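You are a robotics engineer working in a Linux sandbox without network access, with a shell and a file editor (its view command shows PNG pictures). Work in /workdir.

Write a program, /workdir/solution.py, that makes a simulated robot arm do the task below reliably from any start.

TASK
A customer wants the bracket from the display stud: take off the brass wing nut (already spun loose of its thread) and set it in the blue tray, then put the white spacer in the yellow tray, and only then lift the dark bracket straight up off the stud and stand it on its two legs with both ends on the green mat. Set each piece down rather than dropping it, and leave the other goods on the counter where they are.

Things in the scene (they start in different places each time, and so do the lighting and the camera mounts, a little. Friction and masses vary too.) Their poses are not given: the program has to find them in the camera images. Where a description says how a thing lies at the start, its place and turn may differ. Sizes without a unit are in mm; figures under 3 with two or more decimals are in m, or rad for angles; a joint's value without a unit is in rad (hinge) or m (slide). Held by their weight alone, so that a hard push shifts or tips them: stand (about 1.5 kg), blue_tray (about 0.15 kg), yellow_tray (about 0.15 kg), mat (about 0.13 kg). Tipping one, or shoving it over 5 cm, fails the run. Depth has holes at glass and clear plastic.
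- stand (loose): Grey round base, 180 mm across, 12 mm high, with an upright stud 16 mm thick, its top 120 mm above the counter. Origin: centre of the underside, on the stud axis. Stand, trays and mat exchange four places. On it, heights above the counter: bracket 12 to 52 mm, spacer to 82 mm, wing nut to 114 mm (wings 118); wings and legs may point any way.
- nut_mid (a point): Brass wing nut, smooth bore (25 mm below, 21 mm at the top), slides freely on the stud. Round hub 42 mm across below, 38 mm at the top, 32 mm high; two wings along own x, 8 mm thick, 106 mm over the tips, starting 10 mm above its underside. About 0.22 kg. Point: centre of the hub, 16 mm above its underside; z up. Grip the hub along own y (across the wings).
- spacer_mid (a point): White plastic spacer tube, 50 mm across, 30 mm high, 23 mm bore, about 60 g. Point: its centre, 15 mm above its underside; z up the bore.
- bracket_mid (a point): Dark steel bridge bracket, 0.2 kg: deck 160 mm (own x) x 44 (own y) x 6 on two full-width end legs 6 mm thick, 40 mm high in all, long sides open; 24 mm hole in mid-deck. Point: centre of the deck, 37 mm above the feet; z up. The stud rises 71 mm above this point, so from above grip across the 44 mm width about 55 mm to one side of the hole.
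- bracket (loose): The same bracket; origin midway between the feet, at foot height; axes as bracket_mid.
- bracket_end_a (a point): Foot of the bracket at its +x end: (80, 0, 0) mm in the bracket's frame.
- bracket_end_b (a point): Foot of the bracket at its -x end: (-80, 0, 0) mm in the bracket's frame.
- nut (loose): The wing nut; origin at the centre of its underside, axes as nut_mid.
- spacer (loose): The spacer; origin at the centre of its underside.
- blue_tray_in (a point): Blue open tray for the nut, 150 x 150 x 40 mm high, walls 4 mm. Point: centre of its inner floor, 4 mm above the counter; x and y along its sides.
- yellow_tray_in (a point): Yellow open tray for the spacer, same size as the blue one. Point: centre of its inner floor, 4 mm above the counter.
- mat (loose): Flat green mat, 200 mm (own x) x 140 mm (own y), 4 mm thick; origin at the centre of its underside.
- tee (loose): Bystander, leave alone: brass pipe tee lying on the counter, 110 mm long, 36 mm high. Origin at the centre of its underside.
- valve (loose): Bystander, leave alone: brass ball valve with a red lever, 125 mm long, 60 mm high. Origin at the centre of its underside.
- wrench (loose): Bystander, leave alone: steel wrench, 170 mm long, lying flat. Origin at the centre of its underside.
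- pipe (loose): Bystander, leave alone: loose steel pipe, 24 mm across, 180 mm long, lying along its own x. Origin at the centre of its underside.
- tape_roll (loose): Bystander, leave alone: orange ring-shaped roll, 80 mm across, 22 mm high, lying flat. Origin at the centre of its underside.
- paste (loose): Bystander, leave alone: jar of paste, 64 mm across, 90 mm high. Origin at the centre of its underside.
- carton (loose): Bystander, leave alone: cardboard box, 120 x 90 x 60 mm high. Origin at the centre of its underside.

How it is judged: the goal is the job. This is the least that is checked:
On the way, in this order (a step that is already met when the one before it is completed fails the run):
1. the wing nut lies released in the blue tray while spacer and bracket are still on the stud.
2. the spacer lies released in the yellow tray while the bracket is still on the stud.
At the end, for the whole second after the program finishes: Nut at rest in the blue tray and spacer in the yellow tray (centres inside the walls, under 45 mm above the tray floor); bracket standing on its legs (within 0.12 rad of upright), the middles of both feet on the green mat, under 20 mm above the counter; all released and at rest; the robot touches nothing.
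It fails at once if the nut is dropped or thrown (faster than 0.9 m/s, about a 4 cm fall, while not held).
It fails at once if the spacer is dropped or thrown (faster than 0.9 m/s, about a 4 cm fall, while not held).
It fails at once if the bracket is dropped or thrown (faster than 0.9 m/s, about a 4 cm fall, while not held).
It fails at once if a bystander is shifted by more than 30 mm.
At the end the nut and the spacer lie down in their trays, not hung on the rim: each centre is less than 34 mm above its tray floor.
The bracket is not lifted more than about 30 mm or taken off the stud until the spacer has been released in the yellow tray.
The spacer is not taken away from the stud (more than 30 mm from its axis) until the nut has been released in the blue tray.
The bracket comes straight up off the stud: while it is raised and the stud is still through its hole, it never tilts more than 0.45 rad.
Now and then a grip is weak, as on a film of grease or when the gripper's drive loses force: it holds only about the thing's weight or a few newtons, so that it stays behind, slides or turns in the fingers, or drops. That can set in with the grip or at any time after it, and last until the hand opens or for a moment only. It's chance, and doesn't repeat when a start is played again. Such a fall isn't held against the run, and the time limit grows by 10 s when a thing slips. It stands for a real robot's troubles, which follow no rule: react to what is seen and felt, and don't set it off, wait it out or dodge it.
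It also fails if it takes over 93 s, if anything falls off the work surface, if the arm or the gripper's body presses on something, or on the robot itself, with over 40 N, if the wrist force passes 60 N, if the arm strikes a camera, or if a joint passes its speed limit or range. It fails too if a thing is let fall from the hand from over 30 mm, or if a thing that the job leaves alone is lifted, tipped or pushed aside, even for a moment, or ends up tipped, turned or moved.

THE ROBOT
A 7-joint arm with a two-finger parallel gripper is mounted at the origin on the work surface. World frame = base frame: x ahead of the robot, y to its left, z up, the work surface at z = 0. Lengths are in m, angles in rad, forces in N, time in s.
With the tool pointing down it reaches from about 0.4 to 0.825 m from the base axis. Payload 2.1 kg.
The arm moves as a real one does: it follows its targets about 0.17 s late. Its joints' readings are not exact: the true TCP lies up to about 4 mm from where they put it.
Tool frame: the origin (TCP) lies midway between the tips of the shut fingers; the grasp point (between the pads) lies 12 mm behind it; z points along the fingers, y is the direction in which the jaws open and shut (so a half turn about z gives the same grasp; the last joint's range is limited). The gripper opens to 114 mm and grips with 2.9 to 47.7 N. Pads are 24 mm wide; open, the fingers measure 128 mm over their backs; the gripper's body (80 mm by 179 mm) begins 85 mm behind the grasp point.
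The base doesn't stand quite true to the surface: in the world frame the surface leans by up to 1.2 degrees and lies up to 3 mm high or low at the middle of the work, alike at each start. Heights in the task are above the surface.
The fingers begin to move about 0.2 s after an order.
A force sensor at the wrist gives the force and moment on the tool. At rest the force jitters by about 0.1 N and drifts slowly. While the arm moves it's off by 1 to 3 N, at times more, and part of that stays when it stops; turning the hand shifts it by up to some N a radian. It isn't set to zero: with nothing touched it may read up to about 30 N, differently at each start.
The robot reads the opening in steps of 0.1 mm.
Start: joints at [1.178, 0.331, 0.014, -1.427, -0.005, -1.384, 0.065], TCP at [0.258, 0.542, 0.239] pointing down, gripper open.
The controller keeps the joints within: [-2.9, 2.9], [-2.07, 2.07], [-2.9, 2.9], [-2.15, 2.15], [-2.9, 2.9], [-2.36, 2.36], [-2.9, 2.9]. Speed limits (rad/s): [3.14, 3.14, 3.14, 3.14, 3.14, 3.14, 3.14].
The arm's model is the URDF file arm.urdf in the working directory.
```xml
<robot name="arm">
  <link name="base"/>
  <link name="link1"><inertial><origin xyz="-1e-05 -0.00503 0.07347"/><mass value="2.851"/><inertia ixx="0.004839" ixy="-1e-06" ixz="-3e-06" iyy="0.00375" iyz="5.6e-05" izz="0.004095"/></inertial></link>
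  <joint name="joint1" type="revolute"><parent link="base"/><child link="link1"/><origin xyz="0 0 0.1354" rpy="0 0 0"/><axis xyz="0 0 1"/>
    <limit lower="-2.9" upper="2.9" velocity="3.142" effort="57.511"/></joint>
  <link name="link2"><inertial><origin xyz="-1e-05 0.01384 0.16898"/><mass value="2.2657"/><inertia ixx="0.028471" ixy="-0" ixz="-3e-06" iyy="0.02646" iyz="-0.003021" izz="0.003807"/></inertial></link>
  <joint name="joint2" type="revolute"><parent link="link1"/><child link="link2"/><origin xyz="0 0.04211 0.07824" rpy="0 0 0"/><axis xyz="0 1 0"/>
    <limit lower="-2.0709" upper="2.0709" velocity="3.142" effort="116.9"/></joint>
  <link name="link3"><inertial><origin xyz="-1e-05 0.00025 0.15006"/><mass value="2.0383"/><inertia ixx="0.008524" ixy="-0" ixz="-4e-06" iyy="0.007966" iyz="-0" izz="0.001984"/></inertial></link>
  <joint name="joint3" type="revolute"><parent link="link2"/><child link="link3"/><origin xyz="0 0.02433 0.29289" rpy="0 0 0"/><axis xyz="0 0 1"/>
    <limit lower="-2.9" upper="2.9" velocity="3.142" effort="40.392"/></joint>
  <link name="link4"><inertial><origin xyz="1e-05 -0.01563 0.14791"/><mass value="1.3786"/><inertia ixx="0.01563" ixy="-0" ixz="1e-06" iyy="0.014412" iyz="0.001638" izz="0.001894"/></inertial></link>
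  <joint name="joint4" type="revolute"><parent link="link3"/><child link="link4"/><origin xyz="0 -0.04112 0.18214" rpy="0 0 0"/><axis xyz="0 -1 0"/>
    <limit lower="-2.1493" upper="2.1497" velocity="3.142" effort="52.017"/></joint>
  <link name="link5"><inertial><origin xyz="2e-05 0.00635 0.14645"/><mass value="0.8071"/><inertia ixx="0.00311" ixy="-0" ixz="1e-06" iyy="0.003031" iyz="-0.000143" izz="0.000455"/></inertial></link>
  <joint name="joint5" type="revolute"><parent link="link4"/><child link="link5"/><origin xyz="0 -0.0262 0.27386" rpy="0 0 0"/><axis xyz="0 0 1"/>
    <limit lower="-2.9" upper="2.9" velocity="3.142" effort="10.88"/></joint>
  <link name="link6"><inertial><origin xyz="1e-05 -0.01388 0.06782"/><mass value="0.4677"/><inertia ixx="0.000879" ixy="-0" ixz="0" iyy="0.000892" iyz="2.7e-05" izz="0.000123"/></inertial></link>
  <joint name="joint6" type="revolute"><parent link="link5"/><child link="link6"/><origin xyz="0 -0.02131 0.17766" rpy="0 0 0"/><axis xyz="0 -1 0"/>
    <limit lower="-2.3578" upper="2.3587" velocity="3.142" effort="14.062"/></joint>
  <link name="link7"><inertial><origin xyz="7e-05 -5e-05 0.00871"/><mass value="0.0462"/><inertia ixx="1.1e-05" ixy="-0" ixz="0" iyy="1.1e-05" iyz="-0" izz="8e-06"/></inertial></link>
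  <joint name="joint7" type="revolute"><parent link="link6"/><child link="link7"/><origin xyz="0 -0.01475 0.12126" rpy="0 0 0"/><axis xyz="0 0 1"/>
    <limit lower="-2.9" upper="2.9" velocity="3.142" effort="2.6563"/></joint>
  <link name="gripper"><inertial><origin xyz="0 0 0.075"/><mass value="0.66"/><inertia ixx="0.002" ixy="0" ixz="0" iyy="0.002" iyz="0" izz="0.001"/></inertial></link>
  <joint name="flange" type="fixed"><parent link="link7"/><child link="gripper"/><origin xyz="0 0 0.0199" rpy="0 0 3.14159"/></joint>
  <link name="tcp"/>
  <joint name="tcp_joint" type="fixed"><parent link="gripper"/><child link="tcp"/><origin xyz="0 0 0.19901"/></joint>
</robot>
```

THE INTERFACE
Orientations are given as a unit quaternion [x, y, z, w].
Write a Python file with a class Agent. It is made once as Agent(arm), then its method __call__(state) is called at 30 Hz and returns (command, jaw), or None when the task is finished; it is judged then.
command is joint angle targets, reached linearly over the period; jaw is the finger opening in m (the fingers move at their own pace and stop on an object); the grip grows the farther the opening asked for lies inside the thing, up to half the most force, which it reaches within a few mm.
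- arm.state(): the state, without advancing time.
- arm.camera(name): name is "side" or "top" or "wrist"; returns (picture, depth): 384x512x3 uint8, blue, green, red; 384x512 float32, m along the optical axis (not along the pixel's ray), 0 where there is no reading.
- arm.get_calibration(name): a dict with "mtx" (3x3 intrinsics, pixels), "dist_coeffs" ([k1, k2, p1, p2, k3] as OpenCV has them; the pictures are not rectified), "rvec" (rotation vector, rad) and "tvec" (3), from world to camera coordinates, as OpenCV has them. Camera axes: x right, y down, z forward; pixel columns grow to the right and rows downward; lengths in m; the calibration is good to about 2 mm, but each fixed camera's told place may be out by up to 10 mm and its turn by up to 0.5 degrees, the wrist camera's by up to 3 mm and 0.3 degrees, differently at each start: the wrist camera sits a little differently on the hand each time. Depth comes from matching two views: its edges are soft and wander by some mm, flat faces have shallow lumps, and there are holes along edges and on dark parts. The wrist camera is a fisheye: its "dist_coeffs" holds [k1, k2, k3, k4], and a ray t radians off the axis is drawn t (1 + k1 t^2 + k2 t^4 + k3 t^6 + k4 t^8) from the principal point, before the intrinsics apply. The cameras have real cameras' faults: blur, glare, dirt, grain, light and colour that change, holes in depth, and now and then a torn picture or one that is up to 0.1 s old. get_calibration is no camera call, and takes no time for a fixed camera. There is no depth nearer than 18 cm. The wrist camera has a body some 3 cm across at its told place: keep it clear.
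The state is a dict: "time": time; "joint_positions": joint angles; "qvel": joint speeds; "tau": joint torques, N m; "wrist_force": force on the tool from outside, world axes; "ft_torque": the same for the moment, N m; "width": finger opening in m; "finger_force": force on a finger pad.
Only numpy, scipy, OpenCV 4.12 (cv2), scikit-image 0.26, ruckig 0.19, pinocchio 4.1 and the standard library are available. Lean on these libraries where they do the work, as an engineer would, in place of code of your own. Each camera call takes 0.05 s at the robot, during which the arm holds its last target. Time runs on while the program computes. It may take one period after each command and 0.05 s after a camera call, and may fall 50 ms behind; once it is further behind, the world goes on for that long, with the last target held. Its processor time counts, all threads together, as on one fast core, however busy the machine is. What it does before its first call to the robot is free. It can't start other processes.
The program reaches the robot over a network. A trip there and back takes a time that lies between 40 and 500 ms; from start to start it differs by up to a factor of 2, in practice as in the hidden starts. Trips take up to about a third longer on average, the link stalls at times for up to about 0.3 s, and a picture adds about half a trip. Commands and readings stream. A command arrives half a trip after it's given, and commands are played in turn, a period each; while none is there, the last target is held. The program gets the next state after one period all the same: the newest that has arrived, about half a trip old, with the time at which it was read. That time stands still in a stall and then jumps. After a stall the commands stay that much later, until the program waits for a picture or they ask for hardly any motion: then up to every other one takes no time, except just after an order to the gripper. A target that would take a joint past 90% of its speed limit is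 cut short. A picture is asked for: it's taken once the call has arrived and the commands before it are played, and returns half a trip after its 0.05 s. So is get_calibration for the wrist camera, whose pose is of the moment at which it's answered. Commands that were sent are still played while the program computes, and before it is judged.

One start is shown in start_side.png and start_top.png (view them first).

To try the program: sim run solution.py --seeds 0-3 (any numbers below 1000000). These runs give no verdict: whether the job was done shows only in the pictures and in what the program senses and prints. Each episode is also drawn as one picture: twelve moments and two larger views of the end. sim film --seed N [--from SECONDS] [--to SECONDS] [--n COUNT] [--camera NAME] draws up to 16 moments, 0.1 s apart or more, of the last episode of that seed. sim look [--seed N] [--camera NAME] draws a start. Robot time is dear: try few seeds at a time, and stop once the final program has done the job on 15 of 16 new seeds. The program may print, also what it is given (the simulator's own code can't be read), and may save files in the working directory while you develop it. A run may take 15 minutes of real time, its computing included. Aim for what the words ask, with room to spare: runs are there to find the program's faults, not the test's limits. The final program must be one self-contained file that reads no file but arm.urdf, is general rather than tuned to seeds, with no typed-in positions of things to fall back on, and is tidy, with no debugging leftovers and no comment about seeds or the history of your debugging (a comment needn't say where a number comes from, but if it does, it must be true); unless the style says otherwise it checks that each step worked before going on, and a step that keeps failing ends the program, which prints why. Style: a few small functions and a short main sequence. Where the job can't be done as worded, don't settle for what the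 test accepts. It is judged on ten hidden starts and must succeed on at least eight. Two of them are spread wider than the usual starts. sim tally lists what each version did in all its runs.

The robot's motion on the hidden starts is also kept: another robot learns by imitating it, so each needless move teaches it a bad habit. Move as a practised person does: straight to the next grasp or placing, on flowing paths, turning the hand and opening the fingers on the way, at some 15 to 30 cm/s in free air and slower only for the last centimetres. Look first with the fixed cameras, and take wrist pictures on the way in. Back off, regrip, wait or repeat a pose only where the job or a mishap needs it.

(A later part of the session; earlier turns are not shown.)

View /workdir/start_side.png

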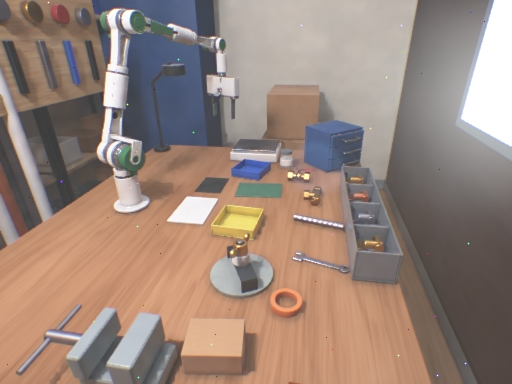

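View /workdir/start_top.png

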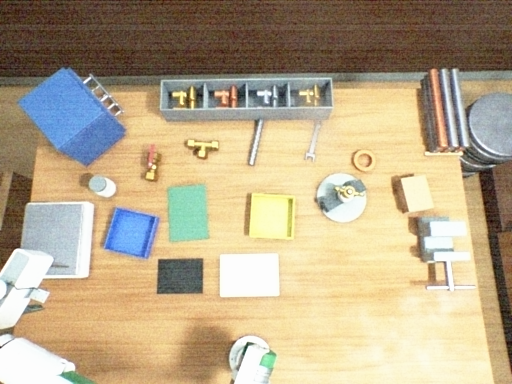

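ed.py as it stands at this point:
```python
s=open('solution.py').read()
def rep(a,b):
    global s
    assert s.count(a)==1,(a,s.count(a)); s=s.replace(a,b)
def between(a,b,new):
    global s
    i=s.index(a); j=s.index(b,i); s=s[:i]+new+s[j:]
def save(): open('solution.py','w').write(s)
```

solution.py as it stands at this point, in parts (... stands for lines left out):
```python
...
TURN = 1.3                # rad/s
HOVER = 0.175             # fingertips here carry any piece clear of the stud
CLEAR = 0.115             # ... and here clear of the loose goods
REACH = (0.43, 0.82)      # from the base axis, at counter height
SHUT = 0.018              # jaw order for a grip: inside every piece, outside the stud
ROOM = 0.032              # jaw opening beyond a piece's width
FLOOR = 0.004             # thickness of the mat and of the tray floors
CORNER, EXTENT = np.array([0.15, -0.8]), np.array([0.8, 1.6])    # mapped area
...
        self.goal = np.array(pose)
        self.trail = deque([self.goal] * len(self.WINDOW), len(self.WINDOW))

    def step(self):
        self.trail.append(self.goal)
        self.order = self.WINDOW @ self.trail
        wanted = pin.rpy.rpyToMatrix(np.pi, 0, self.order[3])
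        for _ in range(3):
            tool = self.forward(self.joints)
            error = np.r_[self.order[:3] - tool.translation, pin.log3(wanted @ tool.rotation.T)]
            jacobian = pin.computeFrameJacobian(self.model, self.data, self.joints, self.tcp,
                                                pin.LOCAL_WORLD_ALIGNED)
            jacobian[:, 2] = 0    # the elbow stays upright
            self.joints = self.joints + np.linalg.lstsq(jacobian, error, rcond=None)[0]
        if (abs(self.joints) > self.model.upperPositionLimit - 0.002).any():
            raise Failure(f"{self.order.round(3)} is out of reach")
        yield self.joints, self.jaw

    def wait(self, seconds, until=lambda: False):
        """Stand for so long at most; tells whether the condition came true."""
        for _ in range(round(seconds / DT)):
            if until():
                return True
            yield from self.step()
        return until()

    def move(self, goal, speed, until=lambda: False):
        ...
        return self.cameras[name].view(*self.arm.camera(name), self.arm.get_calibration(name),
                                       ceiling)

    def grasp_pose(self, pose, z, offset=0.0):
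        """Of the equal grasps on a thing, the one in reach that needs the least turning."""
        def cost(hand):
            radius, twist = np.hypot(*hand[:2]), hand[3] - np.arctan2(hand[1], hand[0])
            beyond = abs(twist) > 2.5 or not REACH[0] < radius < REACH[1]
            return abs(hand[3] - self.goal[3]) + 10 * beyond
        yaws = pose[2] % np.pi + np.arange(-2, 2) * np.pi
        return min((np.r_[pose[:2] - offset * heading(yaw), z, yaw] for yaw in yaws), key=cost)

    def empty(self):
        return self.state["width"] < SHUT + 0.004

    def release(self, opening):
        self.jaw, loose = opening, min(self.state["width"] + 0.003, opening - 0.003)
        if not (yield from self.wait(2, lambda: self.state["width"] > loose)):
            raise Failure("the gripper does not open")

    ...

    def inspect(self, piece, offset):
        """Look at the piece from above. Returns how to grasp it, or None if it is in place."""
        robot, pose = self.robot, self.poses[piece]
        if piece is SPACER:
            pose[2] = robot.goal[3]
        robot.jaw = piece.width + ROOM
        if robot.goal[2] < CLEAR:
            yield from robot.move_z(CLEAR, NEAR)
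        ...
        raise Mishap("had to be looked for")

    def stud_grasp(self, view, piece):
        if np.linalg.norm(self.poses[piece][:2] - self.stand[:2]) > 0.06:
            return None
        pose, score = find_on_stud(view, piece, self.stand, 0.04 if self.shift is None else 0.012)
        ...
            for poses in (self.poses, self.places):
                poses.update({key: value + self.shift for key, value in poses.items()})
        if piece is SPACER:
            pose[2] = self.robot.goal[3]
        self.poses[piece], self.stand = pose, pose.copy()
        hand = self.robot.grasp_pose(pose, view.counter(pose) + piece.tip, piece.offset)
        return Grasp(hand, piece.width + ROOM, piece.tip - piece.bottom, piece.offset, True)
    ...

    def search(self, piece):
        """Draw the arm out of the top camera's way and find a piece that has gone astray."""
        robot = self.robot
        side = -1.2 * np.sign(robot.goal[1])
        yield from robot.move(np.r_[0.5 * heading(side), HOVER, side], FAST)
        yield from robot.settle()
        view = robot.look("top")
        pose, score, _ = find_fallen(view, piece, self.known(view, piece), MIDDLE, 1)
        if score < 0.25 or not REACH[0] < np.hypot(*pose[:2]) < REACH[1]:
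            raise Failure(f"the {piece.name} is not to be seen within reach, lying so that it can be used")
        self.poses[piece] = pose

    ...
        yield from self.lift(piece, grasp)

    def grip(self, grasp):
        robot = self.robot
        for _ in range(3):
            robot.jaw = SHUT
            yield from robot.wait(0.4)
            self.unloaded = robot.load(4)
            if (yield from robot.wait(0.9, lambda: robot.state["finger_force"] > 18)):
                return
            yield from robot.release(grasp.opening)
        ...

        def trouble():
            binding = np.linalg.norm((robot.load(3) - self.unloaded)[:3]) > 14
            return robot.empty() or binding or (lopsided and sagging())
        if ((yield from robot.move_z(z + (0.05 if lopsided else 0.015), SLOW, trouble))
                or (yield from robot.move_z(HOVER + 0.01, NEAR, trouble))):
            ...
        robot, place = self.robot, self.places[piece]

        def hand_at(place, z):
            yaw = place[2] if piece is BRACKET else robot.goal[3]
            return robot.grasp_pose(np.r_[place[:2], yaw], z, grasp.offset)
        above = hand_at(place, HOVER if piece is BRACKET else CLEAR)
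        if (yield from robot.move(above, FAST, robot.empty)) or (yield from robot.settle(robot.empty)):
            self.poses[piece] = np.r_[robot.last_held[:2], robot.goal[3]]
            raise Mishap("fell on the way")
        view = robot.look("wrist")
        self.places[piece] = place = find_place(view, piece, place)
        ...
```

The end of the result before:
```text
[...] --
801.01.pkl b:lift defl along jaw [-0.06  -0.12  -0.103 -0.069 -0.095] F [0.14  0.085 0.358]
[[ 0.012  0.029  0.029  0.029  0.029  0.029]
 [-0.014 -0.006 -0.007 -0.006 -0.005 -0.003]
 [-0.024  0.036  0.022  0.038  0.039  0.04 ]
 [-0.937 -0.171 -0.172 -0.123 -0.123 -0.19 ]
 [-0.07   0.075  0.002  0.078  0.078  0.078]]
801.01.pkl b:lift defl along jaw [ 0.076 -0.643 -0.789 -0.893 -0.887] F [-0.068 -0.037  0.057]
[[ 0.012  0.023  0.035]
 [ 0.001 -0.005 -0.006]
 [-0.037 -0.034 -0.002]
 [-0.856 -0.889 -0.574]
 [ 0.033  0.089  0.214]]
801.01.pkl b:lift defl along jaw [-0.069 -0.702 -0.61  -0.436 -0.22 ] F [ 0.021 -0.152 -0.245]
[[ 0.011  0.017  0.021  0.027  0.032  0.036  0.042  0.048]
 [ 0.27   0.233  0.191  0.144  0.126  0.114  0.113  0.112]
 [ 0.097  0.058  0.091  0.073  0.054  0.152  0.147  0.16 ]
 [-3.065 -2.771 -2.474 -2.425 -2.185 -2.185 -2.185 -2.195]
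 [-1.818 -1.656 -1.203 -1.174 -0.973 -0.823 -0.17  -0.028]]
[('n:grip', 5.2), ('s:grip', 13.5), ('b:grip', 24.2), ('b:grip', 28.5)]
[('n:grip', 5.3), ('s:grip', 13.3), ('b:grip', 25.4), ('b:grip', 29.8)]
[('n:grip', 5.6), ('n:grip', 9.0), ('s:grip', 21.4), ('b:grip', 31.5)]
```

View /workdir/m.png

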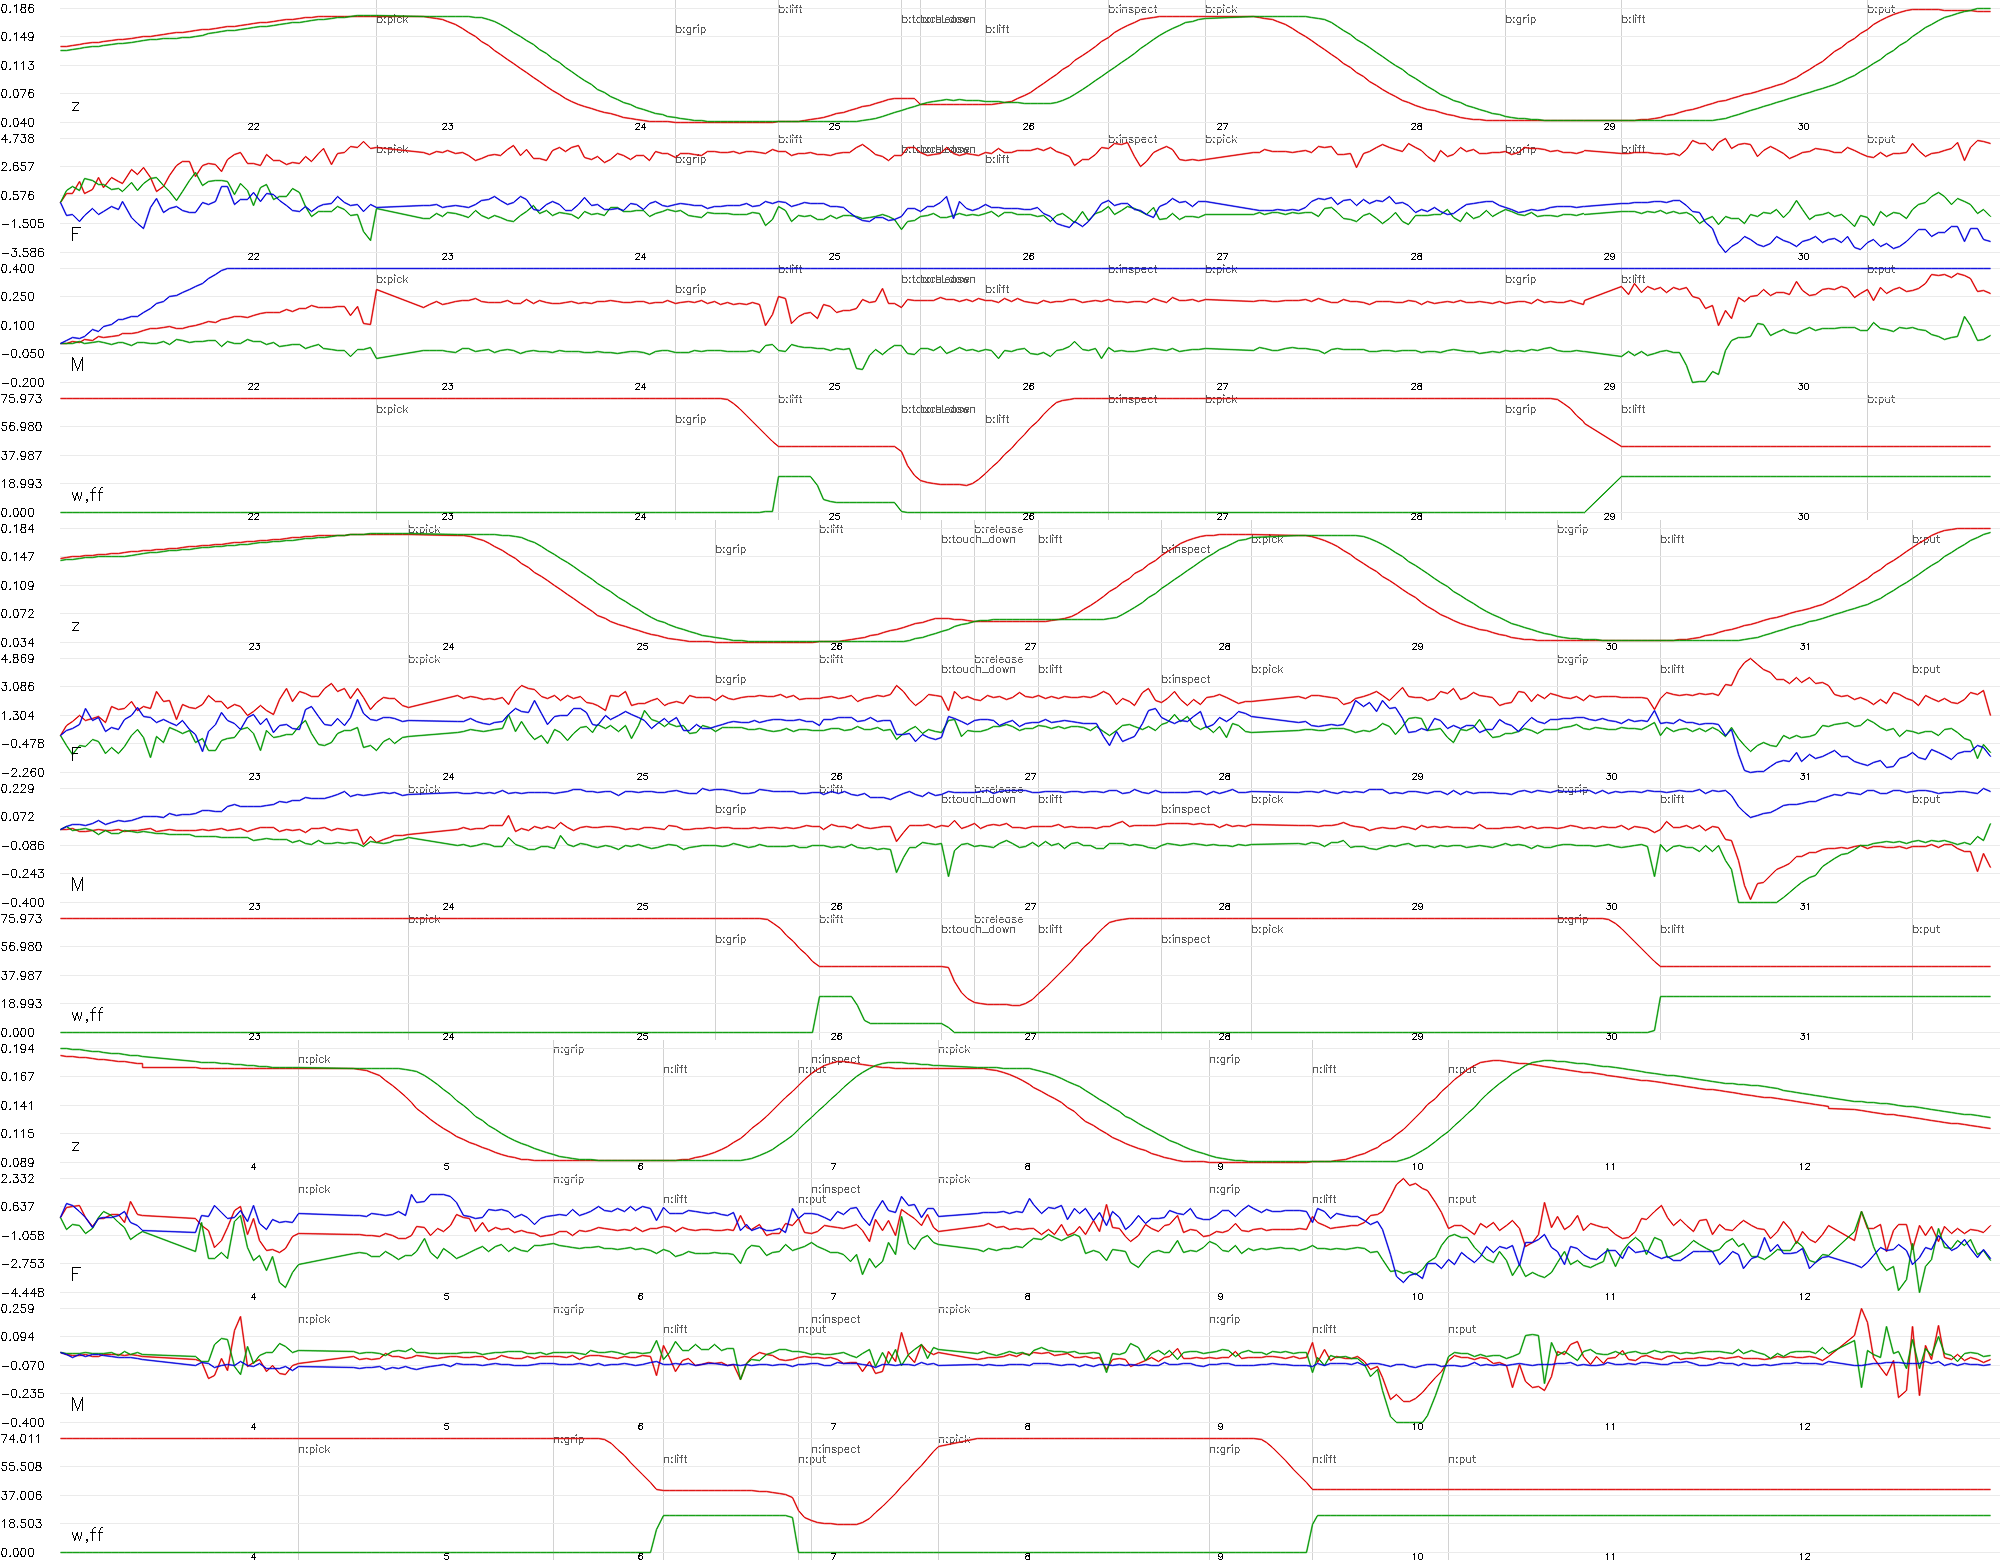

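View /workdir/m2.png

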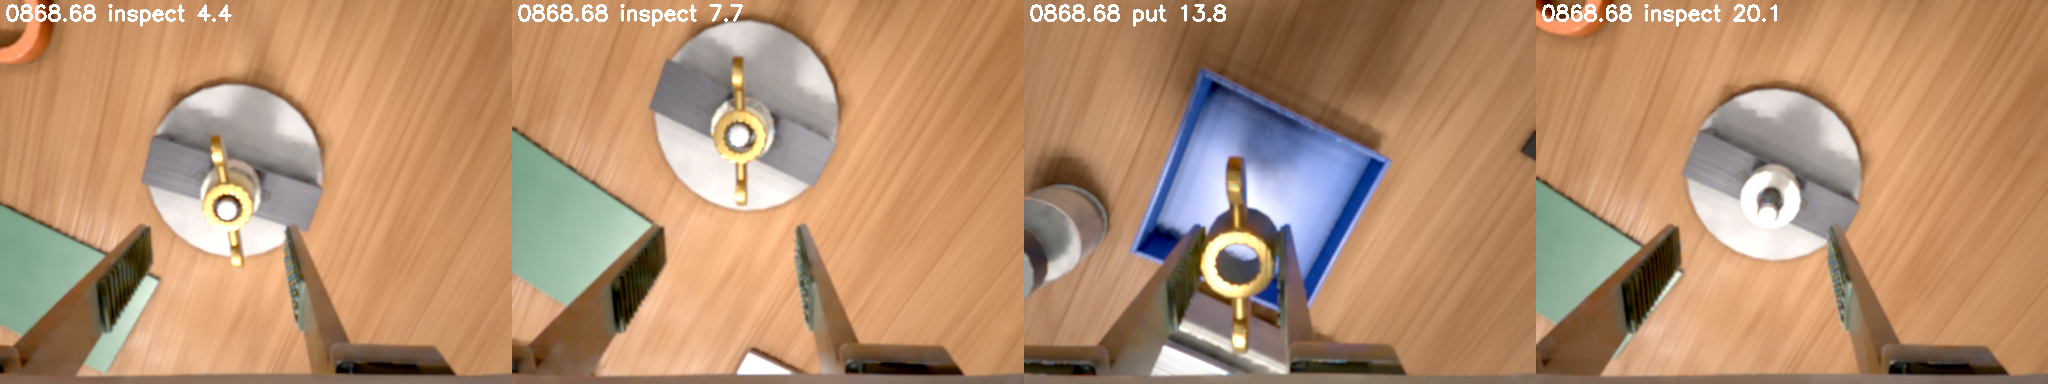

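```bash
cd /workdir; python3 - <<'E'
from ed import *
between("    def step(self):","    def wait(",'''    def step(self):
        self.trail.append(self.goal)
        self.order = self.WINDOW @ self.trail
        self.joints = self.solve(self.order)
        yield self.joints, self.jaw

    def solve(self, pose):
        """Joints for a hand pose, elbow upright; close to the base the hand leans a little."""
        joints, limits = self.joints.copy(), self.model.upperPositionLimit - 0.01
        wanted, weights = pin.rpy.rpyToMatrix(np.pi, 0, pose[3]), np.repeat([1, 0.02], 3)
        for free in [[0, 1, 3, 4, 5, 6]] * 2 + [[0, 1, 4, 5, 6]] * 2:
            tool = self.forward(joints)
            error = np.r_[pose[:3] - tool.translation, pin.log3(wanted @ tool.rotation.T)]
            jacobian = pin.computeFrameJacobian(self.model, self.data, joints, self.tcp,
                                                pin.LOCAL_WORLD_ALIGNED)
            joints[free] += np.linalg.lstsq(weights[:, None] * jacobian[:, free], weights * error)[0]
            joints = joints.clip(-limits, limits)
        if np.linalg.norm(error[:3]) > 0.003 or np.linalg.norm(error[3:]) > 0.2:
            raise Failure(f"{pose.round(3)} is out of reach")
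        return joints

''')
between("    def grasp_pose","    def empty",'''    def grasp_pose(self, pose, z, offset=0.0):
        """Of the equal grasps on a thing, the one within easy reach that needs the least turning."""
        def cost(hand):
            radius, twist = np.hypot(*hand[:2]), abs(hand[3] - np.arctan2(hand[1], hand[0]))
            strain = max(twist - TWIST, 0) + 10 * max(REACH[0] - radius, radius - REACH[1], 0)
            return abs(hand[3] - self.goal[3]) + 10 * strain
        yaws = pose[2] % np.pi + np.arange(-2, 2) * np.pi
        return min((np.r_[pose[:2] - offset * heading(yaw), z, yaw] for yaw in yaws), key=cost)

    def any_way(self, pose):
        """The pose of a thing whose turn does not matter: as the hand is, if the wrist allows."""
        bearing = np.arctan2(pose[1], pose[0])
        return np.r_[pose[:2], np.clip(self.goal[3], bearing - TWIST, bearing + TWIST)]

''')
rep("REACH = (0.43, 0.82)      # from the base axis, at counter height\n","REACH = (0.43, 0.79)      # easy reach from the base axis\nTWIST = 2.4               # easy turn of the hand against the arm\n")
rep('''        robot, pose = self.robot, self.poses[piece]
        if piece is SPACER:
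            pose[2] = robot.goal[3]
''','''        robot = self.robot
        pose = robot.any_way(self.poses[piece]) if piece is SPACER else self.poses[piece]
''')
rep("            pose[2] = self.robot.goal[3]\n","            pose = self.robot.any_way(pose)\n")
rep('''            yaw = place[2] if piece is BRACKET else robot.goal[3]
            return robot.grasp_pose(np.r_[place[:2], yaw], z, grasp.offset)
''','''            return robot.grasp_pose(place if piece is BRACKET else robot.any_way(place), z,
                                    grasp.offset)
''')
rep("self.stand[:2]) > 0.06","self.stand[:2]) > 0.1")
rep('''            self.poses[piece] = np.r_[robot.last_held[:2], robot.goal[3]]
            raise Mishap("fell on the way")''','''            x, y, _, yaw = robot.last_held
            self.poses[piece] = np.r_[[x, y] + grasp.offset * heading(yaw), yaw]
            raise Mishap("slipped out of the hand")''')
rep('''            return robot.empty() or binding or (lopsided and sagging())''','''            weak = robot.state["finger_force"] < FIRM and robot.hand[2] < z + 0.01
            return robot.empty() or binding or weak or (lopsided and sagging())''')
rep('robot.state["finger_force"] > 18','robot.state["finger_force"] > FIRM')
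rep("ROOM = 0.032","FIRM = 15                 # N on a pad\nROOM = 0.032")
rep("if score < 0.25 or not REACH[0] < np.hypot(*pose[:2]) < REACH[1]:","if score < 0.25:")
rep("is not to be seen within reach, lying so that it can be used","is not to be seen, or lies so that it cannot be used")
save()
E
cat > t8.py <<'E'
import pickle,glob,numpy as np
from solution import *
np.set_printoptions(precision=4,suppress=True,linewidth=150)
for f in sorted(glob.glob('data/run_179922047*')+glob.glob('data/run_179922046*')+glob.glob('data/run_1799220[4-8][83910]*')):
    L,P=pickle.load(open(f,'rb')); print(f[-11:],len(P),[(round(float(np.hypot(*l[1][:2])),2)) for l,m in zip(L[1:],L) if l[3]!=m[3] and l[3][2:] in('grip','release')])
class A:
    def state(s): return L[0][0]
    def get_calibration(s,n): return next(p[4] for p in P if p[0]==n)
r=Robot(A()); import time
for g in ([.5,0,.1,0],[.43,0,.011,0],[.41,0,.011,0],[.39,0,.03,0],[.6,0,.1,2.7],[.8,0,.185,0],[.5,0,.1,-2.7]):
    q=[x[0] for x in r.move(np.array(g),.28)]+[x[0] for x in r.wait(.5)]; T=r.forward(r.joints); print(g,T.translation,round(np.arccos(-T.rotation[2,2]),3),r.joints,abs(np.diff(q,axis=0)).max()*30)
E
python3 t8.py; cat solution.py
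```

```text
0466.52.pkl 8 [0.52, 0.6, 0.52, 0.65, 0.5, 0.59]
0476.51.pkl 8 [0.62, 0.49, 0.62, 0.58, 0.58, 0.48]
0483.81.pkl 8 [0.62, 0.63, 0.61, 0.53, 0.56, 0.45]
0533.07.pkl 9 [0.64, 0.66, 0.64, 0.58, 0.58, 0.58, 0.58, 0.6]
0693.99.pkl 8 [0.59, 0.68, 0.59, 0.69, 0.55, 0.5]
0711.74.pkl 8 [0.64, 0.63, 0.64, 0.68, 0.61, 0.43]
0801.01.pkl 9 [0.59, 0.52, 0.59, 0.61, 0.61, 0.61, 0.61, 0.61]
[0.5, 0, 0.1, 0] [ 0.5 -0.   0.1] 0.0 [ 0.059   0.2375  0.0172 -1.8804 -0.0048 -1.0237  0.0783] 0.5942651676512628
[0.43, 0, 0.011, 0] [0.43  0.    0.011] nan [ 0.0706  0.2388  0.0172 -2.1315 -0.0059 -0.7713  0.0915] 0.5836246210542417
[0.41, 0, 0.011, 0] [0.4101 0.     0.011 ] 0.048 [ 0.0662  0.2328  0.0172 -2.1397  0.0087 -0.8158  0.0769] 0.24779842220257198
"""Take the wing nut, the spacer and the bracket off the stud and set each in its place.

The top camera finds everything roughly; a wrist picture on the way in fixes each grasp
and each placing. Things are found by matching their outline on a height map, which also
works in the dark. A pose is [x, y, yaw] for a thing and [x, y, z, yaw] for the hand,
which always points down. Whatever takes time is a generator yielding one command a period.
"""
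from collections import deque
from dataclasses import dataclass

import cv2
import numpy as np
import pinocchio as pin
from scipy.optimize import least_squares

DT = 1 / 30
FAST, NEAR, SLOW, CREEP = 0.28, 0.18, 0.07, 0.015    # speeds, m/s
TURN = 1.3                # rad/s
HOVER = 0.175             # fingertips here carry any piece clear of the stud
CLEAR = 0.115             # ... and here clear of the loose goods
REACH = (0.43, 0.79)      # easy reach from the base axis
TWIST = 2.4               # easy turn of the hand against the arm
SHUT = 0.018              # jaw order for a grip: inside every piece, outside the stud
FIRM = 15                 # N on a pad
ROOM = 0.032              # jaw opening beyond a piece's width
FLOOR = 0.004             # thickness of the mat and of the tray floors
CORNER, EXTENT = np.array([0.15, -0.8]), np.array([0.8, 1.6])    # mapped area
MIDDLE = np.r_[CORNER + EXTENT / 2, 0]
BORDER = 0.014            # width of the strip round an outline that should be free


class Failure(Exception):
    """The job cannot go on."""


class Mishap(Exception):
    """This try went wrong; the hand is empty and can try again."""


# ---------------------------------------------------------------- the things

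def box(length, width):
    """Outline as a function: signed distance from it, negative inside."""
    return lambda x, y: np.maximum(abs(x) - length / 2, abs(y) - width / 2)


def disc(diameter):
    return lambda x, y: np.hypot(x, y) - diameter / 2


def winged_hub(x, y):
    return np.minimum(disc(0.04)(x, y), box(0.106, 0.008)(x, y))


def rim(x, y):
    return abs(box(0.146, 0.146)(x, y)) - 0.004


@dataclass(frozen=True)
class Piece:
    name: str
    outline: object
    width: float        # between the fingers
    bottom: float       # on the stud: heights of its underside, its top and the fingertips
    top: float
    tip: float
    offset: float       # on the stud it is gripped this far to one side of the hole
    colour: str         # of its place
    place: object       # outline of its place
    ends: float         # it lies well if the points this far along it both ways ...
    margin: float       # ... are this far inside the outline of its place


TRAY, MAT, BASE, STUD = box(0.15, 0.15), box(0.2, 0.14), disc(0.18), disc(0.016)
NUT = Piece("nut", winged_hub, 0.042, 0.082, 0.114, 0.089, 0, "blue", TRAY, 0.048, 0.004)
SPACER = Piece("spacer", disc(0.05), 0.050, 0.052, 0.082, 0.058, 0, "yellow", TRAY, 0, 0.016)
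BRACKET = Piece("bracket", box(0.16, 0.044), 0.044, 0.012, 0.052, 0.037, 0.055, "green", MAT,
                0.080, 0.008)
PIECES = (NUT, SPACER, BRACKET)
# How a fallen piece may look from above, and the grips (turn, width) that each way allows.
FALLEN = {NUT: {NUT.outline: [(0, 0.042), (-0.3, 0.042), (0.3, 0.042)]},
          SPACER: {SPACER.outline: [(turn * np.pi / 8, 0.05) for turn in (0, -1, 1, -2, 2, -3, 3, 4)],
                   box(0.05, 0.03): [(0, 0.03), (np.pi / 2, 0.05)]},
          BRACKET: {BRACKET.outline: [(0, 0.044)]}}


def heading(yaw):
    return np.array([np.cos(yaw), np.sin(yaw)])


def local(xy, pose):
    """Coordinates of points along and across a thing at pose."""
    return (xy - pose[:2]) @ heading(pose[2]), (xy - pose[:2]) @ heading(pose[2] + np.pi / 2)


def lies_in_place(view, piece, pose, place):
    """Well inside its tray or mat, and not propped up on anything."""
    ends = pose[:2] + np.outer([-1, 1], piece.ends * heading(pose[2]))
    return (piece.place(*local(ends, place)).max() < -piece.margin
            and view.level(piece.outline, pose, 85) < (0.05 if piece is BRACKET else 0.058))


# ---------------------------------------------------------------- seeing

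def fit_counter(points, tolerance):
    """Plane z = a x + b y + c of the counter, under the mat and the other thin things."""
    points = points[::23]
    points = points[abs(points[:, 2]) < 0.03].astype(float)
    rows = np.c_[points[:, :2], np.ones(len(points))]
    keep = np.ones(len(points), bool)
    for slack in (0.006, 0.003, 0.001, 0, 0, 0):
        plane = np.linalg.lstsq(rows[keep], points[keep, 2], rcond=None)[0]
        error = points[:, 2] - rows @ plane
        keep = (error < tolerance + slack) & (error > -3 * tolerance - slack)
    return plane


def count(mask, stamp):
    """How much of the mask the stamp covers at each position."""
    return cv2.filter2D(mask, -1, np.float32(stamp), borderType=cv2.BORDER_CONSTANT)


class Camera:
    """Turns pictures into maps with square cells of the given size."""

    def __init__(self, name, calibration, cell):
        self.name, self.cell = name, cell
        pixels = np.float32(np.mgrid[:384, :512][::-1].reshape(2, -1).T[:, None]).copy()
        lens = cv2.fisheye if name == "wrist" else cv2
        xy = lens.undistortPoints(pixels, calibration["mtx"], calibration["dist_coeffs"])[:, 0]
        self.rays = np.c_[xy, np.ones(len(xy), "f4")]
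        self.xy = CORNER + (np.dstack(np.indices(np.round(EXTENT / cell).astype(int))) + 0.5) * cell

    def view(self, picture, depth, calibration, ceiling):
        seen = depth > 0
        if self.name == "wrist":    # drop the points that float at steep edges
            around = np.ones((3, 3))
            seen &= cv2.dilate(depth, around) - cv2.erode(np.where(seen, depth, 9), around) < 0.03
        turn = np.float32(cv2.Rodrigues(calibration["rvec"])[0])
        points = (self.rays * depth.reshape(-1, 1) - np.float32(calibration["tvec"])) @ turn
        seen = seen.ravel() & (points[:, 2] < ceiling)
        for axis in (0, 1):
            seen &= abs(points[:, axis] - CORNER[axis] - EXTENT[axis] / 2) < 0.499 * EXTENT[axis]
        return View(points[seen], picture.reshape(-1, 3)[seen], self.xy, self.cell)


class View:
    """One picture as a map of heights above the counter, NaN where nothing is seen."""

    def __init__(self, points, bgr, xy, cell):
        self.points, self.bgr, self.xy, self.cell = points, bgr, xy, cell
        self.index = np.ravel_multi_index(self.cells(points).T, xy.shape[:2])
        self.plane = fit_counter(points, 0.002 if cell < 0.003 else 0.006)
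        self.height = self.map(points[:, 2] - self.counter(points))

    def cells(self, at):
        return ((at[..., :2] - CORNER) / self.cell).astype(int)

    def counter(self, at):
        return at[..., :2] @ self.plane[:2] + self.plane[2]

    def map(self, values):
        grid = np.full(self.xy.shape[:2], np.nan)
        np.fmax.at(grid.reshape(-1), self.index, values)
        return grid

    def around(self, at, radius):
        return tuple(slice(max(i - int(radius / self.cell), 0), i + int(radius / self.cell) + 1)
                     for i in self.cells(at))

    def level(self, outline, pose, share):
        """A percentile of the heights within an outline."""
        window = self.around(pose, 0.1)
        heights = self.height[window][outline(*local(self.xy[window], pose)) < 0]
        return np.nanpercentile(heights, share) if np.isfinite(heights).any() else 0.0

    def match(self, outline, inside, outside, near, within, turns):
        """Pose of the outline that best parts two masks, and a score of at most 1."""
        size = np.flatnonzero(outline(np.arange(100) * self.cell, 0) < 2.5 * BORDER).max()
        stamp = np.dstack(np.mgrid[-size:size + 1, -size:size + 1]) * self.cell
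        window = self.around(near, within + size * self.cell)
        inside, outside, xy = np.float32(inside[window]), np.float32(outside[window]), self.xy[window]
        allowed, best = np.linalg.norm(xy - near[:2], axis=2) < within, -np.inf
        for yaw in near[2] + np.arange(turns) * np.pi / turns:
            gap = outline(*local(stamp, np.array([0, 0, yaw])))
            body, border = gap < 0, (gap > 0.004) & (gap < BORDER)
            scores = (count(inside, body * 1.0 - border) - count(outside, body))[allowed]
            if scores.max() > best:
                best, pose = scores.max(), np.r_[xy[allowed][scores.argmax()], yaw]
        close = (outline(*local(xy, pose)) < 2 * BORDER) & (inside + outside > 0)
        return self.refine(outline, pose, xy[close], (inside - outside)[close], body.sum())

    def refine(self, outline, pose, xy, votes, area):
        edge = abs(outline(*local(xy, pose))) < BORDER
        if edge.sum() < 50:
            return pose, 0.0
        play = np.array([0.01, 0.01, 0.2])
        pose = pose + play * least_squares(
            lambda d: np.tanh(outline(*local(xy[edge], pose + play * d)) / self.cell) + votes[edge],
            np.zeros(3), method="dogbox", bounds=(-1, 1), max_nfev=10).x
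        gap = outline(*local(xy, pose))
        body, border = votes[gap < 0], votes[(gap > 0.004) & (gap < BORDER)]
        return pose, body.sum() / max(len(body), area / 2) * (1 - border.sum() / (len(border) + 1)) / 2


def find_coloured(view, piece):
    """The tray or mat for a piece: the low patch that has most of its colour."""
    b, g, r = view.bgr.T / (view.bgr.max(1) + 5.0)
    tint = {"blue": np.minimum(b - r, 2 * (b - g)), "green": np.minimum(g - r, 3 * (g - b)),
            "yellow": np.minimum(g - b, 2 * g - r - b)}[piece.colour]
    low = abs(view.height) < 0.045
    tint = np.where(low, view.map(tint.clip(0)), 0)
    patch = cv2.blur(tint, (27, 27))
    surroundings = cv2.medianBlur(np.uint8(255 * tint.clip(0, 1)), 75) / 255
    best = np.unravel_index((patch - surroundings).argmax(), tint.shape)
    near, enough = np.r_[view.xy[best], 0], 0.6 * patch[best] + 0.4 * surroundings[best]
    return view.match(piece.place, tint > enough, low & (tint <= enough), near, 0.07, 12)


def find_place(view, piece, near):
    """The same from close by, if it is in view: a tray by its rim, the mat by its thickness."""
    outline, height, band, below = ((MAT, 0.005, 0.003, 0.002) if piece.place is MAT
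                                    else (rim, 0.04, 0.007, 0.025))
    pose, score = view.match(outline, abs(view.height - height) < band, view.height < below,
                             near, 0.04, 1)
    return pose if score > 0.45 else near


def find_stand(view):
    """The round base, which the stack partly covers."""
    height = view.height
    base, stack = abs(height - 0.013) < 0.006, abs(height - 0.08) < 0.05
    return view.match(BASE, base + 0.5 * stack, (height < 0.006) | (height > 0.13), MIDDLE, 1, 1)


def find_on_stud(view, piece, stand, within):
    """A piece where the stack would have it; what is higher hides it."""
    rise = view.height - piece.top
    return view.match(piece.outline, abs(rise) < 0.014, rise < -0.018, stand, within,
                      1 if piece is SPACER else 16)


def find_fallen(view, piece, known, near, within):
    """Pose, score and possible grips of a piece lying anywhere, by what tops the known heights."""
    new = view.height > np.maximum(known, 0.014)
    old = np.where(view.height < 0.014, 1.0, 0.4 * (np.isfinite(view.height) & ~new))
    return max(((*view.match(outline, new, old, near, within, 12), grips)
                for outline, grips in FALLEN[piece].items()), key=lambda found: found[1])


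def bracket_droop(view, hand):
    """How far the held bracket has turned down; a level one is too near to show in depth."""
    along, across = local(view.points[:, :2], hand[[0, 1, 3]])
    below = hand[2] + BRACKET.top - BRACKET.tip - view.points[:, 2]
    deck = (abs(across) < 0.015) & (abs(np.hypot(along, below) - 0.075) < 0.03)
    deck &= (along > -0.02) & (view.points[:, 2] > 0.07)
    return np.median(np.arctan2(below, along)[deck]) if deck.sum() > 600 else 0.0


# ---------------------------------------------------------------- moving and feeling

class Robot:
    """Straight hand moves, run through a smoothing window so that they flow into each other."""
    WINDOW = np.hanning(14)[1:-1] / np.hanning(14).sum()

    def __init__(self, arm):
        self.arm = arm
        self.model = pin.buildModelFromUrdf("arm.urdf")
        self.data, self.tcp = self.model.createData(), self.model.getFrameId("tcp")
        self.cameras = {name: Camera(name, arm.get_calibration(name), cell)
                        for name, cell in (("top", 0.004), ("wrist", 0.002))}
        self.felt = deque(maxlen=15)
        self.sense(arm.state())
        self.joints, self.jaw = self.state["joint_positions"].copy(), self.state["width"]
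        self.hold(self.hand)

    def forward(self, joints):
        pin.framesForwardKinematics(self.model, self.data, joints)
        return self.data.oMf[self.tcp]

    def sense(self, state):
        self.state, tool = state, self.forward(state["joint_positions"])
        self.hand = np.r_[tool.translation, np.arctan2(tool.rotation[1, 0], tool.rotation[0, 0])]
        self.felt.append(np.r_[state["wrist_force"], state["ft_torque"]])
        if state["finger_force"] > 0.5:
            self.last_held = self.hand

    def load(self, samples=6):
        """Recent force and moment on the tool."""
        return np.median(list(self.felt)[-samples:], axis=0)

    def hold(self, pose):
        self.goal = np.array(pose)
        self.trail = deque([self.goal] * len(self.WINDOW), len(self.WINDOW))

    def step(self):
        self.trail.append(self.goal)
        self.order = self.WINDOW @ self.trail
        self.joints = self.solve(self.order)
        yield self.joints, self.jaw
< truncated lines 311-356 >
...     def there():
            return (np.allclose(self.trail[1], self.goal) and abs(self.state["qvel"]).max() < 0.15
                    and np.linalg.norm(self.hand[:3] - self.goal[:3]) < 0.004)
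        yield from self.wait(1.5, lambda: there() or until())
        return until()

    def halt(self):
        """Stop a vertical move where the hand is."""
        self.hold(np.r_[self.order[:2], self.hand[2], self.order[3]])

    def look(self, name):
        ceiling = self.goal[2] - 0.01 if name == "wrist" else 0.4
        return self.cameras[name].view(*self.arm.camera(name), self.arm.get_calibration(name),
                                       ceiling)

    def grasp_pose(self, pose, z, offset=0.0):
        """Of the equal grasps on a thing, the one within easy reach that needs the least turning."""
        def cost(hand):
            radius, twist = np.hypot(*hand[:2]), abs(hand[3] - np.arctan2(hand[1], hand[0]))
            strain = max(twist - TWIST, 0) + 10 * max(REACH[0] - radius, radius - REACH[1], 0)
            return abs(hand[3] - self.goal[3]) + 10 * strain
        yaws = pose[2] % np.pi + np.arange(-2, 2) * np.pi
        return min((np.r_[pose[:2] - offset * heading(yaw), z, yaw] for yaw in yaws), key=cost)

    def any_way(self, pose):
        """The pose of a thing whose turn does not matter: as the hand is, if the wrist allows."""
        bearing = np.arctan2(pose[1], pose[0])
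        return np.r_[pose[:2], np.clip(self.goal[3], bearing - TWIST, bearing + TWIST)]

    def empty(self):
        return self.state["width"] < SHUT + 0.004

    def release(self, opening):
        self.jaw, loose = opening, min(self.state["width"] + 0.003, opening - 0.003)
        if not (yield from self.wait(2, lambda: self.state["width"] > loose)):
            raise Failure("the gripper does not open")

    def touch_down(self, z, lowest):
        """Lower what is held until it is felt to rest, which should be at z."""
        free = self.load()[2]

        def resting():
            return self.empty() or self.load(1)[2] - free > (3 if self.hand[2] < z + 0.004 else 7)
        for height, speed, pause in ((z + 0.025, NEAR, 0), (z + 0.005, 0.045, 0),
                                     (z - 0.002, CREEP, 0.9), (lowest, CREEP, 0.6)):
            if ((yield from self.move_z(min(height, self.goal[2]), speed, resting))
                    or (yield from self.wait(pause, resting))):
                break
        self.halt()
        return not self.empty() and abs(self.hand[2] - z) < 0.004


# ---------------------------------------------------------------- the job

@dataclass
class Grasp:
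    hand: np.ndarray
    opening: float
    hang: float         # of the piece below the fingertips
    offset: float       # of its middle ahead of them
    on_stud: bool


class Agent:
    def __init__(self, arm):
        cv2.setNumThreads(1)
        self.robot = Robot(arm)
        self.job = self.main()

    def __call__(self, state):
        self.robot.sense(state)
        try:
            return next(self.job, None)
        except Failure as why:
            print("Stopped:", why)
            return None

    def main(self):
        self.survey()
        for piece in PIECES:
            yield from self.transfer(piece)
            print(f"The {piece.name} is in its place.")

    def survey(self):
        """Rough poses of the stand, the pieces and their places from the top camera."""
        for _ in range(5):
            self.top = self.robot.look("top")
            self.stand, score = find_stand(self.top)
            places = {piece: find_coloured(self.top, piece) for piece in PIECES}
            if min(score, *(score for _, score in places.values())) > 0.35:
                break
        else:
            raise Failure("the stand, a tray or the mat is not to be seen")
        self.places = {piece: pose for piece, (pose, _) in places.items()}
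        self.poses = {piece: find_on_stud(self.top, piece, self.stand, 0.01)[0] for piece in PIECES}
        self.shift = None    # from the top camera's positions to the wrist camera's

    def transfer(self, piece):
        """Bring one piece to its place, from the stud or from where it has fallen."""
        for attempt in range(6):
            try:
                grasp = yield from self.inspect(piece, BRACKET.offset if attempt else piece.offset)
                if grasp is None:
                    return
                yield from self.pick(piece, grasp)
                felt_right = yield from self.put(piece, grasp)
                if felt_right and grasp.on_stud and piece is not BRACKET:
                    return
            except Mishap as what:
                print(f"The {piece.name} {what}.")
        raise Failure(f"the {piece.name} could not be brought to its place")

    def inspect(self, piece, offset):
        """Look at the piece from above. Returns how to grasp it, or None if it is in place."""
        robot = self.robot
        pose = robot.any_way(self.poses[piece]) if piece is SPACER else self.poses[piece]
        robot.jaw = piece.width + ROOM
        if robot.goal[2] < CLEAR:
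            yield from robot.move_z(CLEAR, NEAR)
        yield from robot.move(robot.grasp_pose(pose, HOVER, offset), FAST)
        yield from robot.settle()
        for _ in range(2):
            view = robot.look("wrist")
            grasp = self.stud_grasp(view, piece)
            if grasp:
                return grasp
            found, score, grips = find_fallen(view, piece, self.known(view, piece), pose, 0.2)
            if score > 0.45:
                self.poses[piece] = found
                if lies_in_place(view, piece, found, find_place(view, piece, self.places[piece])):
                    return None
                return self.fallen_grasp(view, piece, grips)
        yield from self.search(piece)
        raise Mishap("had to be looked for")

    def stud_grasp(self, view, piece):
        if np.linalg.norm(self.poses[piece][:2] - self.stand[:2]) > 0.1:
            return None
        pose, score = find_on_stud(view, piece, self.stand, 0.04 if self.shift is None else 0.012)
        if score < 0.7:
            return None
        if self.shift is None:
            self.shift = np.r_[pose[:2] - self.stand[:2], 0]
            for poses in (self.poses, self.places):
                poses.update({key: value + self.shift for key, value in poses.items()})
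        if piece is SPACER:
            pose = self.robot.any_way(pose)
        self.poses[piece], self.stand = pose, pose.copy()
        hand = self.robot.grasp_pose(pose, view.counter(pose) + piece.tip, piece.offset)
        return Grasp(hand, piece.width + ROOM, piece.tip - piece.bottom, piece.offset, True)

    def known(self, view, piece):
        """Heights up to which everything but this piece may show on a view's map."""
        unseen = cv2.blur(np.float32(np.isnan(self.top.height)), (7, 7)) > 0.7
        top = cv2.medianBlur(np.float32(np.nan_to_num(self.top.height) + unseen), 3)
        top = cv2.dilate(np.where(top > 0.01, 2 * top + 0.006, 0), np.ones((7, 7)))
        shift = 0 if self.shift is None else self.shift[:2]
        index = (view.xy - (shift if view.cell < self.top.cell else 0) - CORNER) / self.top.cell
        known = top[tuple(index.astype(int).clip(0, np.subtract(top.shape, 1)).transpose(2, 0, 1))]
        trays = [self.places[NUT], self.places[SPACER]]
        for outline, pose in ((BASE, self.stand), (TRAY, trays[0]), (TRAY, trays[1])):
            known[outline(*local(view.xy, pose)) < 0.02] = 0
        things = [(BASE, self.stand, 0.012), (STUD, self.stand, 0.12)]
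        things += [(rim, tray, 0.04) for tray in trays]
        things += [(other.outline, self.poses[other], other.top) for other in PIECES
                   if other is not piece]
        for outline, pose, height in things:
            covered = outline(*local(view.xy, pose)) < 0.008
            known[covered] = np.maximum(known[covered], height + 0.012)
        return known

    def fallen_grasp(self, view, piece, grips):
        """Grasp a loose piece near its middle, where the fingers get down farthest."""
        middle = self.poses[piece]
        top = view.level(box(0.05, 0.03), middle, 70)
        deepest = max(top - piece.top + piece.tip, 0.008)

        def tip_height(option):
            pose, width, room = option
            sweep = box(0.028, room / 2 + 0.004)
            return max(deepest, *(
                view.level(lambda x, y: sweep(x, y - side * (width / 2 + room / 4 + 0.007)), pose, 92)
                + 0.004 for side in (-1, 1)))
        step = 0.035 if piece is BRACKET else 0.008
        options = [(middle + np.r_[slide * heading(middle[2] + turn), turn], width, room)
                   for room in (ROOM, 0.016) for slide in (0, -step, step) for turn, width in grips]
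        tips = np.array([tip_height(option) for option in options])
        choice = np.argmax(tips < tips.min() + 0.003)
        (pose, width, room), tip = options[choice], tips[choice]
        if tip > top - 0.005:
            raise Failure(f"there is no room for the fingers beside the {piece.name}")
        hand = self.robot.grasp_pose(pose, view.counter(pose) + tip)
        offset = (middle[:2] - hand[:2]) @ heading(hand[3])
        return Grasp(hand, width + room, tip - max(top - 0.05, 0), offset, False)

    def search(self, piece):
        """Draw the arm out of the top camera's way and find a piece that has gone astray."""
        robot = self.robot
        side = -1.2 * np.sign(robot.goal[1])
        yield from robot.move(np.r_[0.5 * heading(side), HOVER, side], FAST)
        yield from robot.settle()
        view = robot.look("top")
        pose, score, _ = find_fallen(view, piece, self.known(view, piece), MIDDLE, 1)
        if score < 0.25:
            raise Failure(f"the {piece.name} is not to be seen, or lies so that it cannot be used")
        self.poses[piece] = pose

    def pick(self, piece, grasp):
        """Grip the piece and lift it straight up."""
        robot, z = self.robot, grasp.hand[2]
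        robot.jaw, free = grasp.opening, robot.load()

        def blocked():
            return robot.load(1)[2] - free[2] > 6
        yield from robot.move(np.r_[grasp.hand[:2], max(z + 0.05, 0.135), grasp.hand[3]], NEAR)
        if ((yield from robot.move_z(z + 0.025, NEAR, blocked))
                or (yield from robot.move_z(z, SLOW, blocked))
                or (yield from robot.wait(0.35, blocked))):
            robot.halt()
            yield from robot.move_z(HOVER, NEAR)
            raise Mishap("was in the way of a finger")
        yield from self.grip(grasp)
        yield from self.lift(piece, grasp)

    def grip(self, grasp):
        robot = self.robot
        for _ in range(3):
            robot.jaw = SHUT
            yield from robot.wait(0.4)
            self.unloaded = robot.load(4)
            if (yield from robot.wait(0.9, lambda: robot.state["finger_force"] > FIRM)):
                return
            yield from robot.release(grasp.opening)
        yield from robot.move_z(HOVER, NEAR)
        raise Mishap("could not be gripped firmly")

    def lift(self, piece, grasp):
        """Lift; put the piece back if it binds, or if the bracket's far end stays behind."""
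        robot, z, lopsided = self.robot, grasp.hand[2], grasp.on_stud and piece is BRACKET
        robot.goal = np.r_[robot.hand[:2], robot.goal[2:]]    # stay where the grip has drawn the hand

        def sagging():
            change = robot.load(7) - self.unloaded
            weight, moment = -change[2], change[3:5] @ heading(grasp.hand[3] + np.pi / 2)
            return 0.014 < robot.hand[2] - z < 0.05 and moment < 0.045 and weight < 1.8

        def trouble():
            binding = np.linalg.norm((robot.load(3) - self.unloaded)[:3]) > 14
            weak = robot.state["finger_force"] < FIRM and robot.hand[2] < z + 0.01
            return robot.empty() or binding or weak or (lopsided and sagging())
        if ((yield from robot.move_z(z + (0.05 if lopsided else 0.015), SLOW, trouble))
                or (yield from robot.move_z(HOVER + 0.01, NEAR, trouble))):
            robot.hold(robot.order)
            if not robot.empty():
                yield from robot.touch_down(z, z - 0.001)
                yield from robot.release(grasp.opening)
            yield from robot.move_z(HOVER, NEAR)
            raise Mishap("did not come up properly")

    def put(self, piece, grasp):
        """Carry the piece over, set it down and let go. Tells whether that felt as it should."""
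        robot, place = self.robot, self.places[piece]

        def hand_at(place, z):
            return robot.grasp_pose(place if piece is BRACKET else robot.any_way(place), z,
                                    grasp.offset)
        above = hand_at(place, HOVER if piece is BRACKET else CLEAR)
        if (yield from robot.move(above, FAST, robot.empty)) or (yield from robot.settle(robot.empty)):
            x, y, _, yaw = robot.last_held
            self.poses[piece] = np.r_[[x, y] + grasp.offset * heading(yaw), yaw]
            raise Mishap("slipped out of the hand")
        view = robot.look("wrist")
        self.places[piece] = place = find_place(view, piece, place)
        floor = view.counter(place) + FLOOR
        hand = hand_at(place, floor + grasp.hang)
        droop = bracket_droop(view, robot.goal) if grasp.on_stud and piece is BRACKET else 0
        if droop > 0.2:
            yield from self.lay_down(hand, droop)
        else:
            yield from robot.move(hand + [0, 0, 0.055, 0], NEAR)
        felt_right = yield from robot.touch_down(hand[2], floor)
        yield from robot.release(max(grasp.opening, robot.state["width"] + ROOM))
        self.poses[piece] = np.r_[place[:2], hand[3]]
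        return felt_right

    def lay_down(self, hand, droop):
        """Stand the low end of a drooping bracket on the mat and swing the held end down about it."""
        for angle in np.linspace(droop, 0.1, 8):
            foot = pin.rpy.rpyToMatrix(0, angle, 0) @ [0.135, 0, -0.037]
            pose = hand + np.r_[(0.135 - foot[0]) * heading(hand[3]), -0.037 - foot[2], 0]
            if angle == droop:
                yield from self.robot.move(pose + [0, 0, 0.02, 0], NEAR)
                yield from self.robot.touch_down(pose[2], pose[2] - 0.003)
                slid = self.robot.goal[2] - pose[2]
            pose[2] += (slid + 0.002) * np.sin(angle) / np.sin(droop)
            yield from self.robot.move(pose, SLOW)
/workdir/t8.py:11: RuntimeWarning: invalid value encountered in arccos
  q=[x[0] for x in r.move(np.array(g),.28)]+[x[0] for x in r.wait(.5)]; T=r.forward(r.joints); print(g,T.translation,round(np.arccos(-T.rotation[2,2]),3),r.joints,abs(np.diff(q,axis=0)).max()*30)
Traceback (most recent call last):
  File "/workdir/t8.py", line 11, in <module>
    q=[x[0] for x in r.move(np.array(g),.28)]+[x[0] for x in r.wait(.5)]; T=r.forward(r.joints); print(g,T.translation,round(np.arccos(-T.rotation[2,2]),3),r.joints,abs(np.diff(q,axis=0)).max()*30)
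                                                             ~~~~~~^^^^
  File "/workdir/solution.py", line 322, in wait
    yield from self.step()
  File "/workdir/solution.py", line 299, in step
    self.joints = self.solve(self.order)
                  ~~~~~~~~~~^^^^^^^^^^^^
  File "/workdir/solution.py", line 314, in solve
    raise Failure(f"{pose.round(3)} is out of reach")
solution.Failure: [0.394 0.    0.026 0.   ] is out of reach
```

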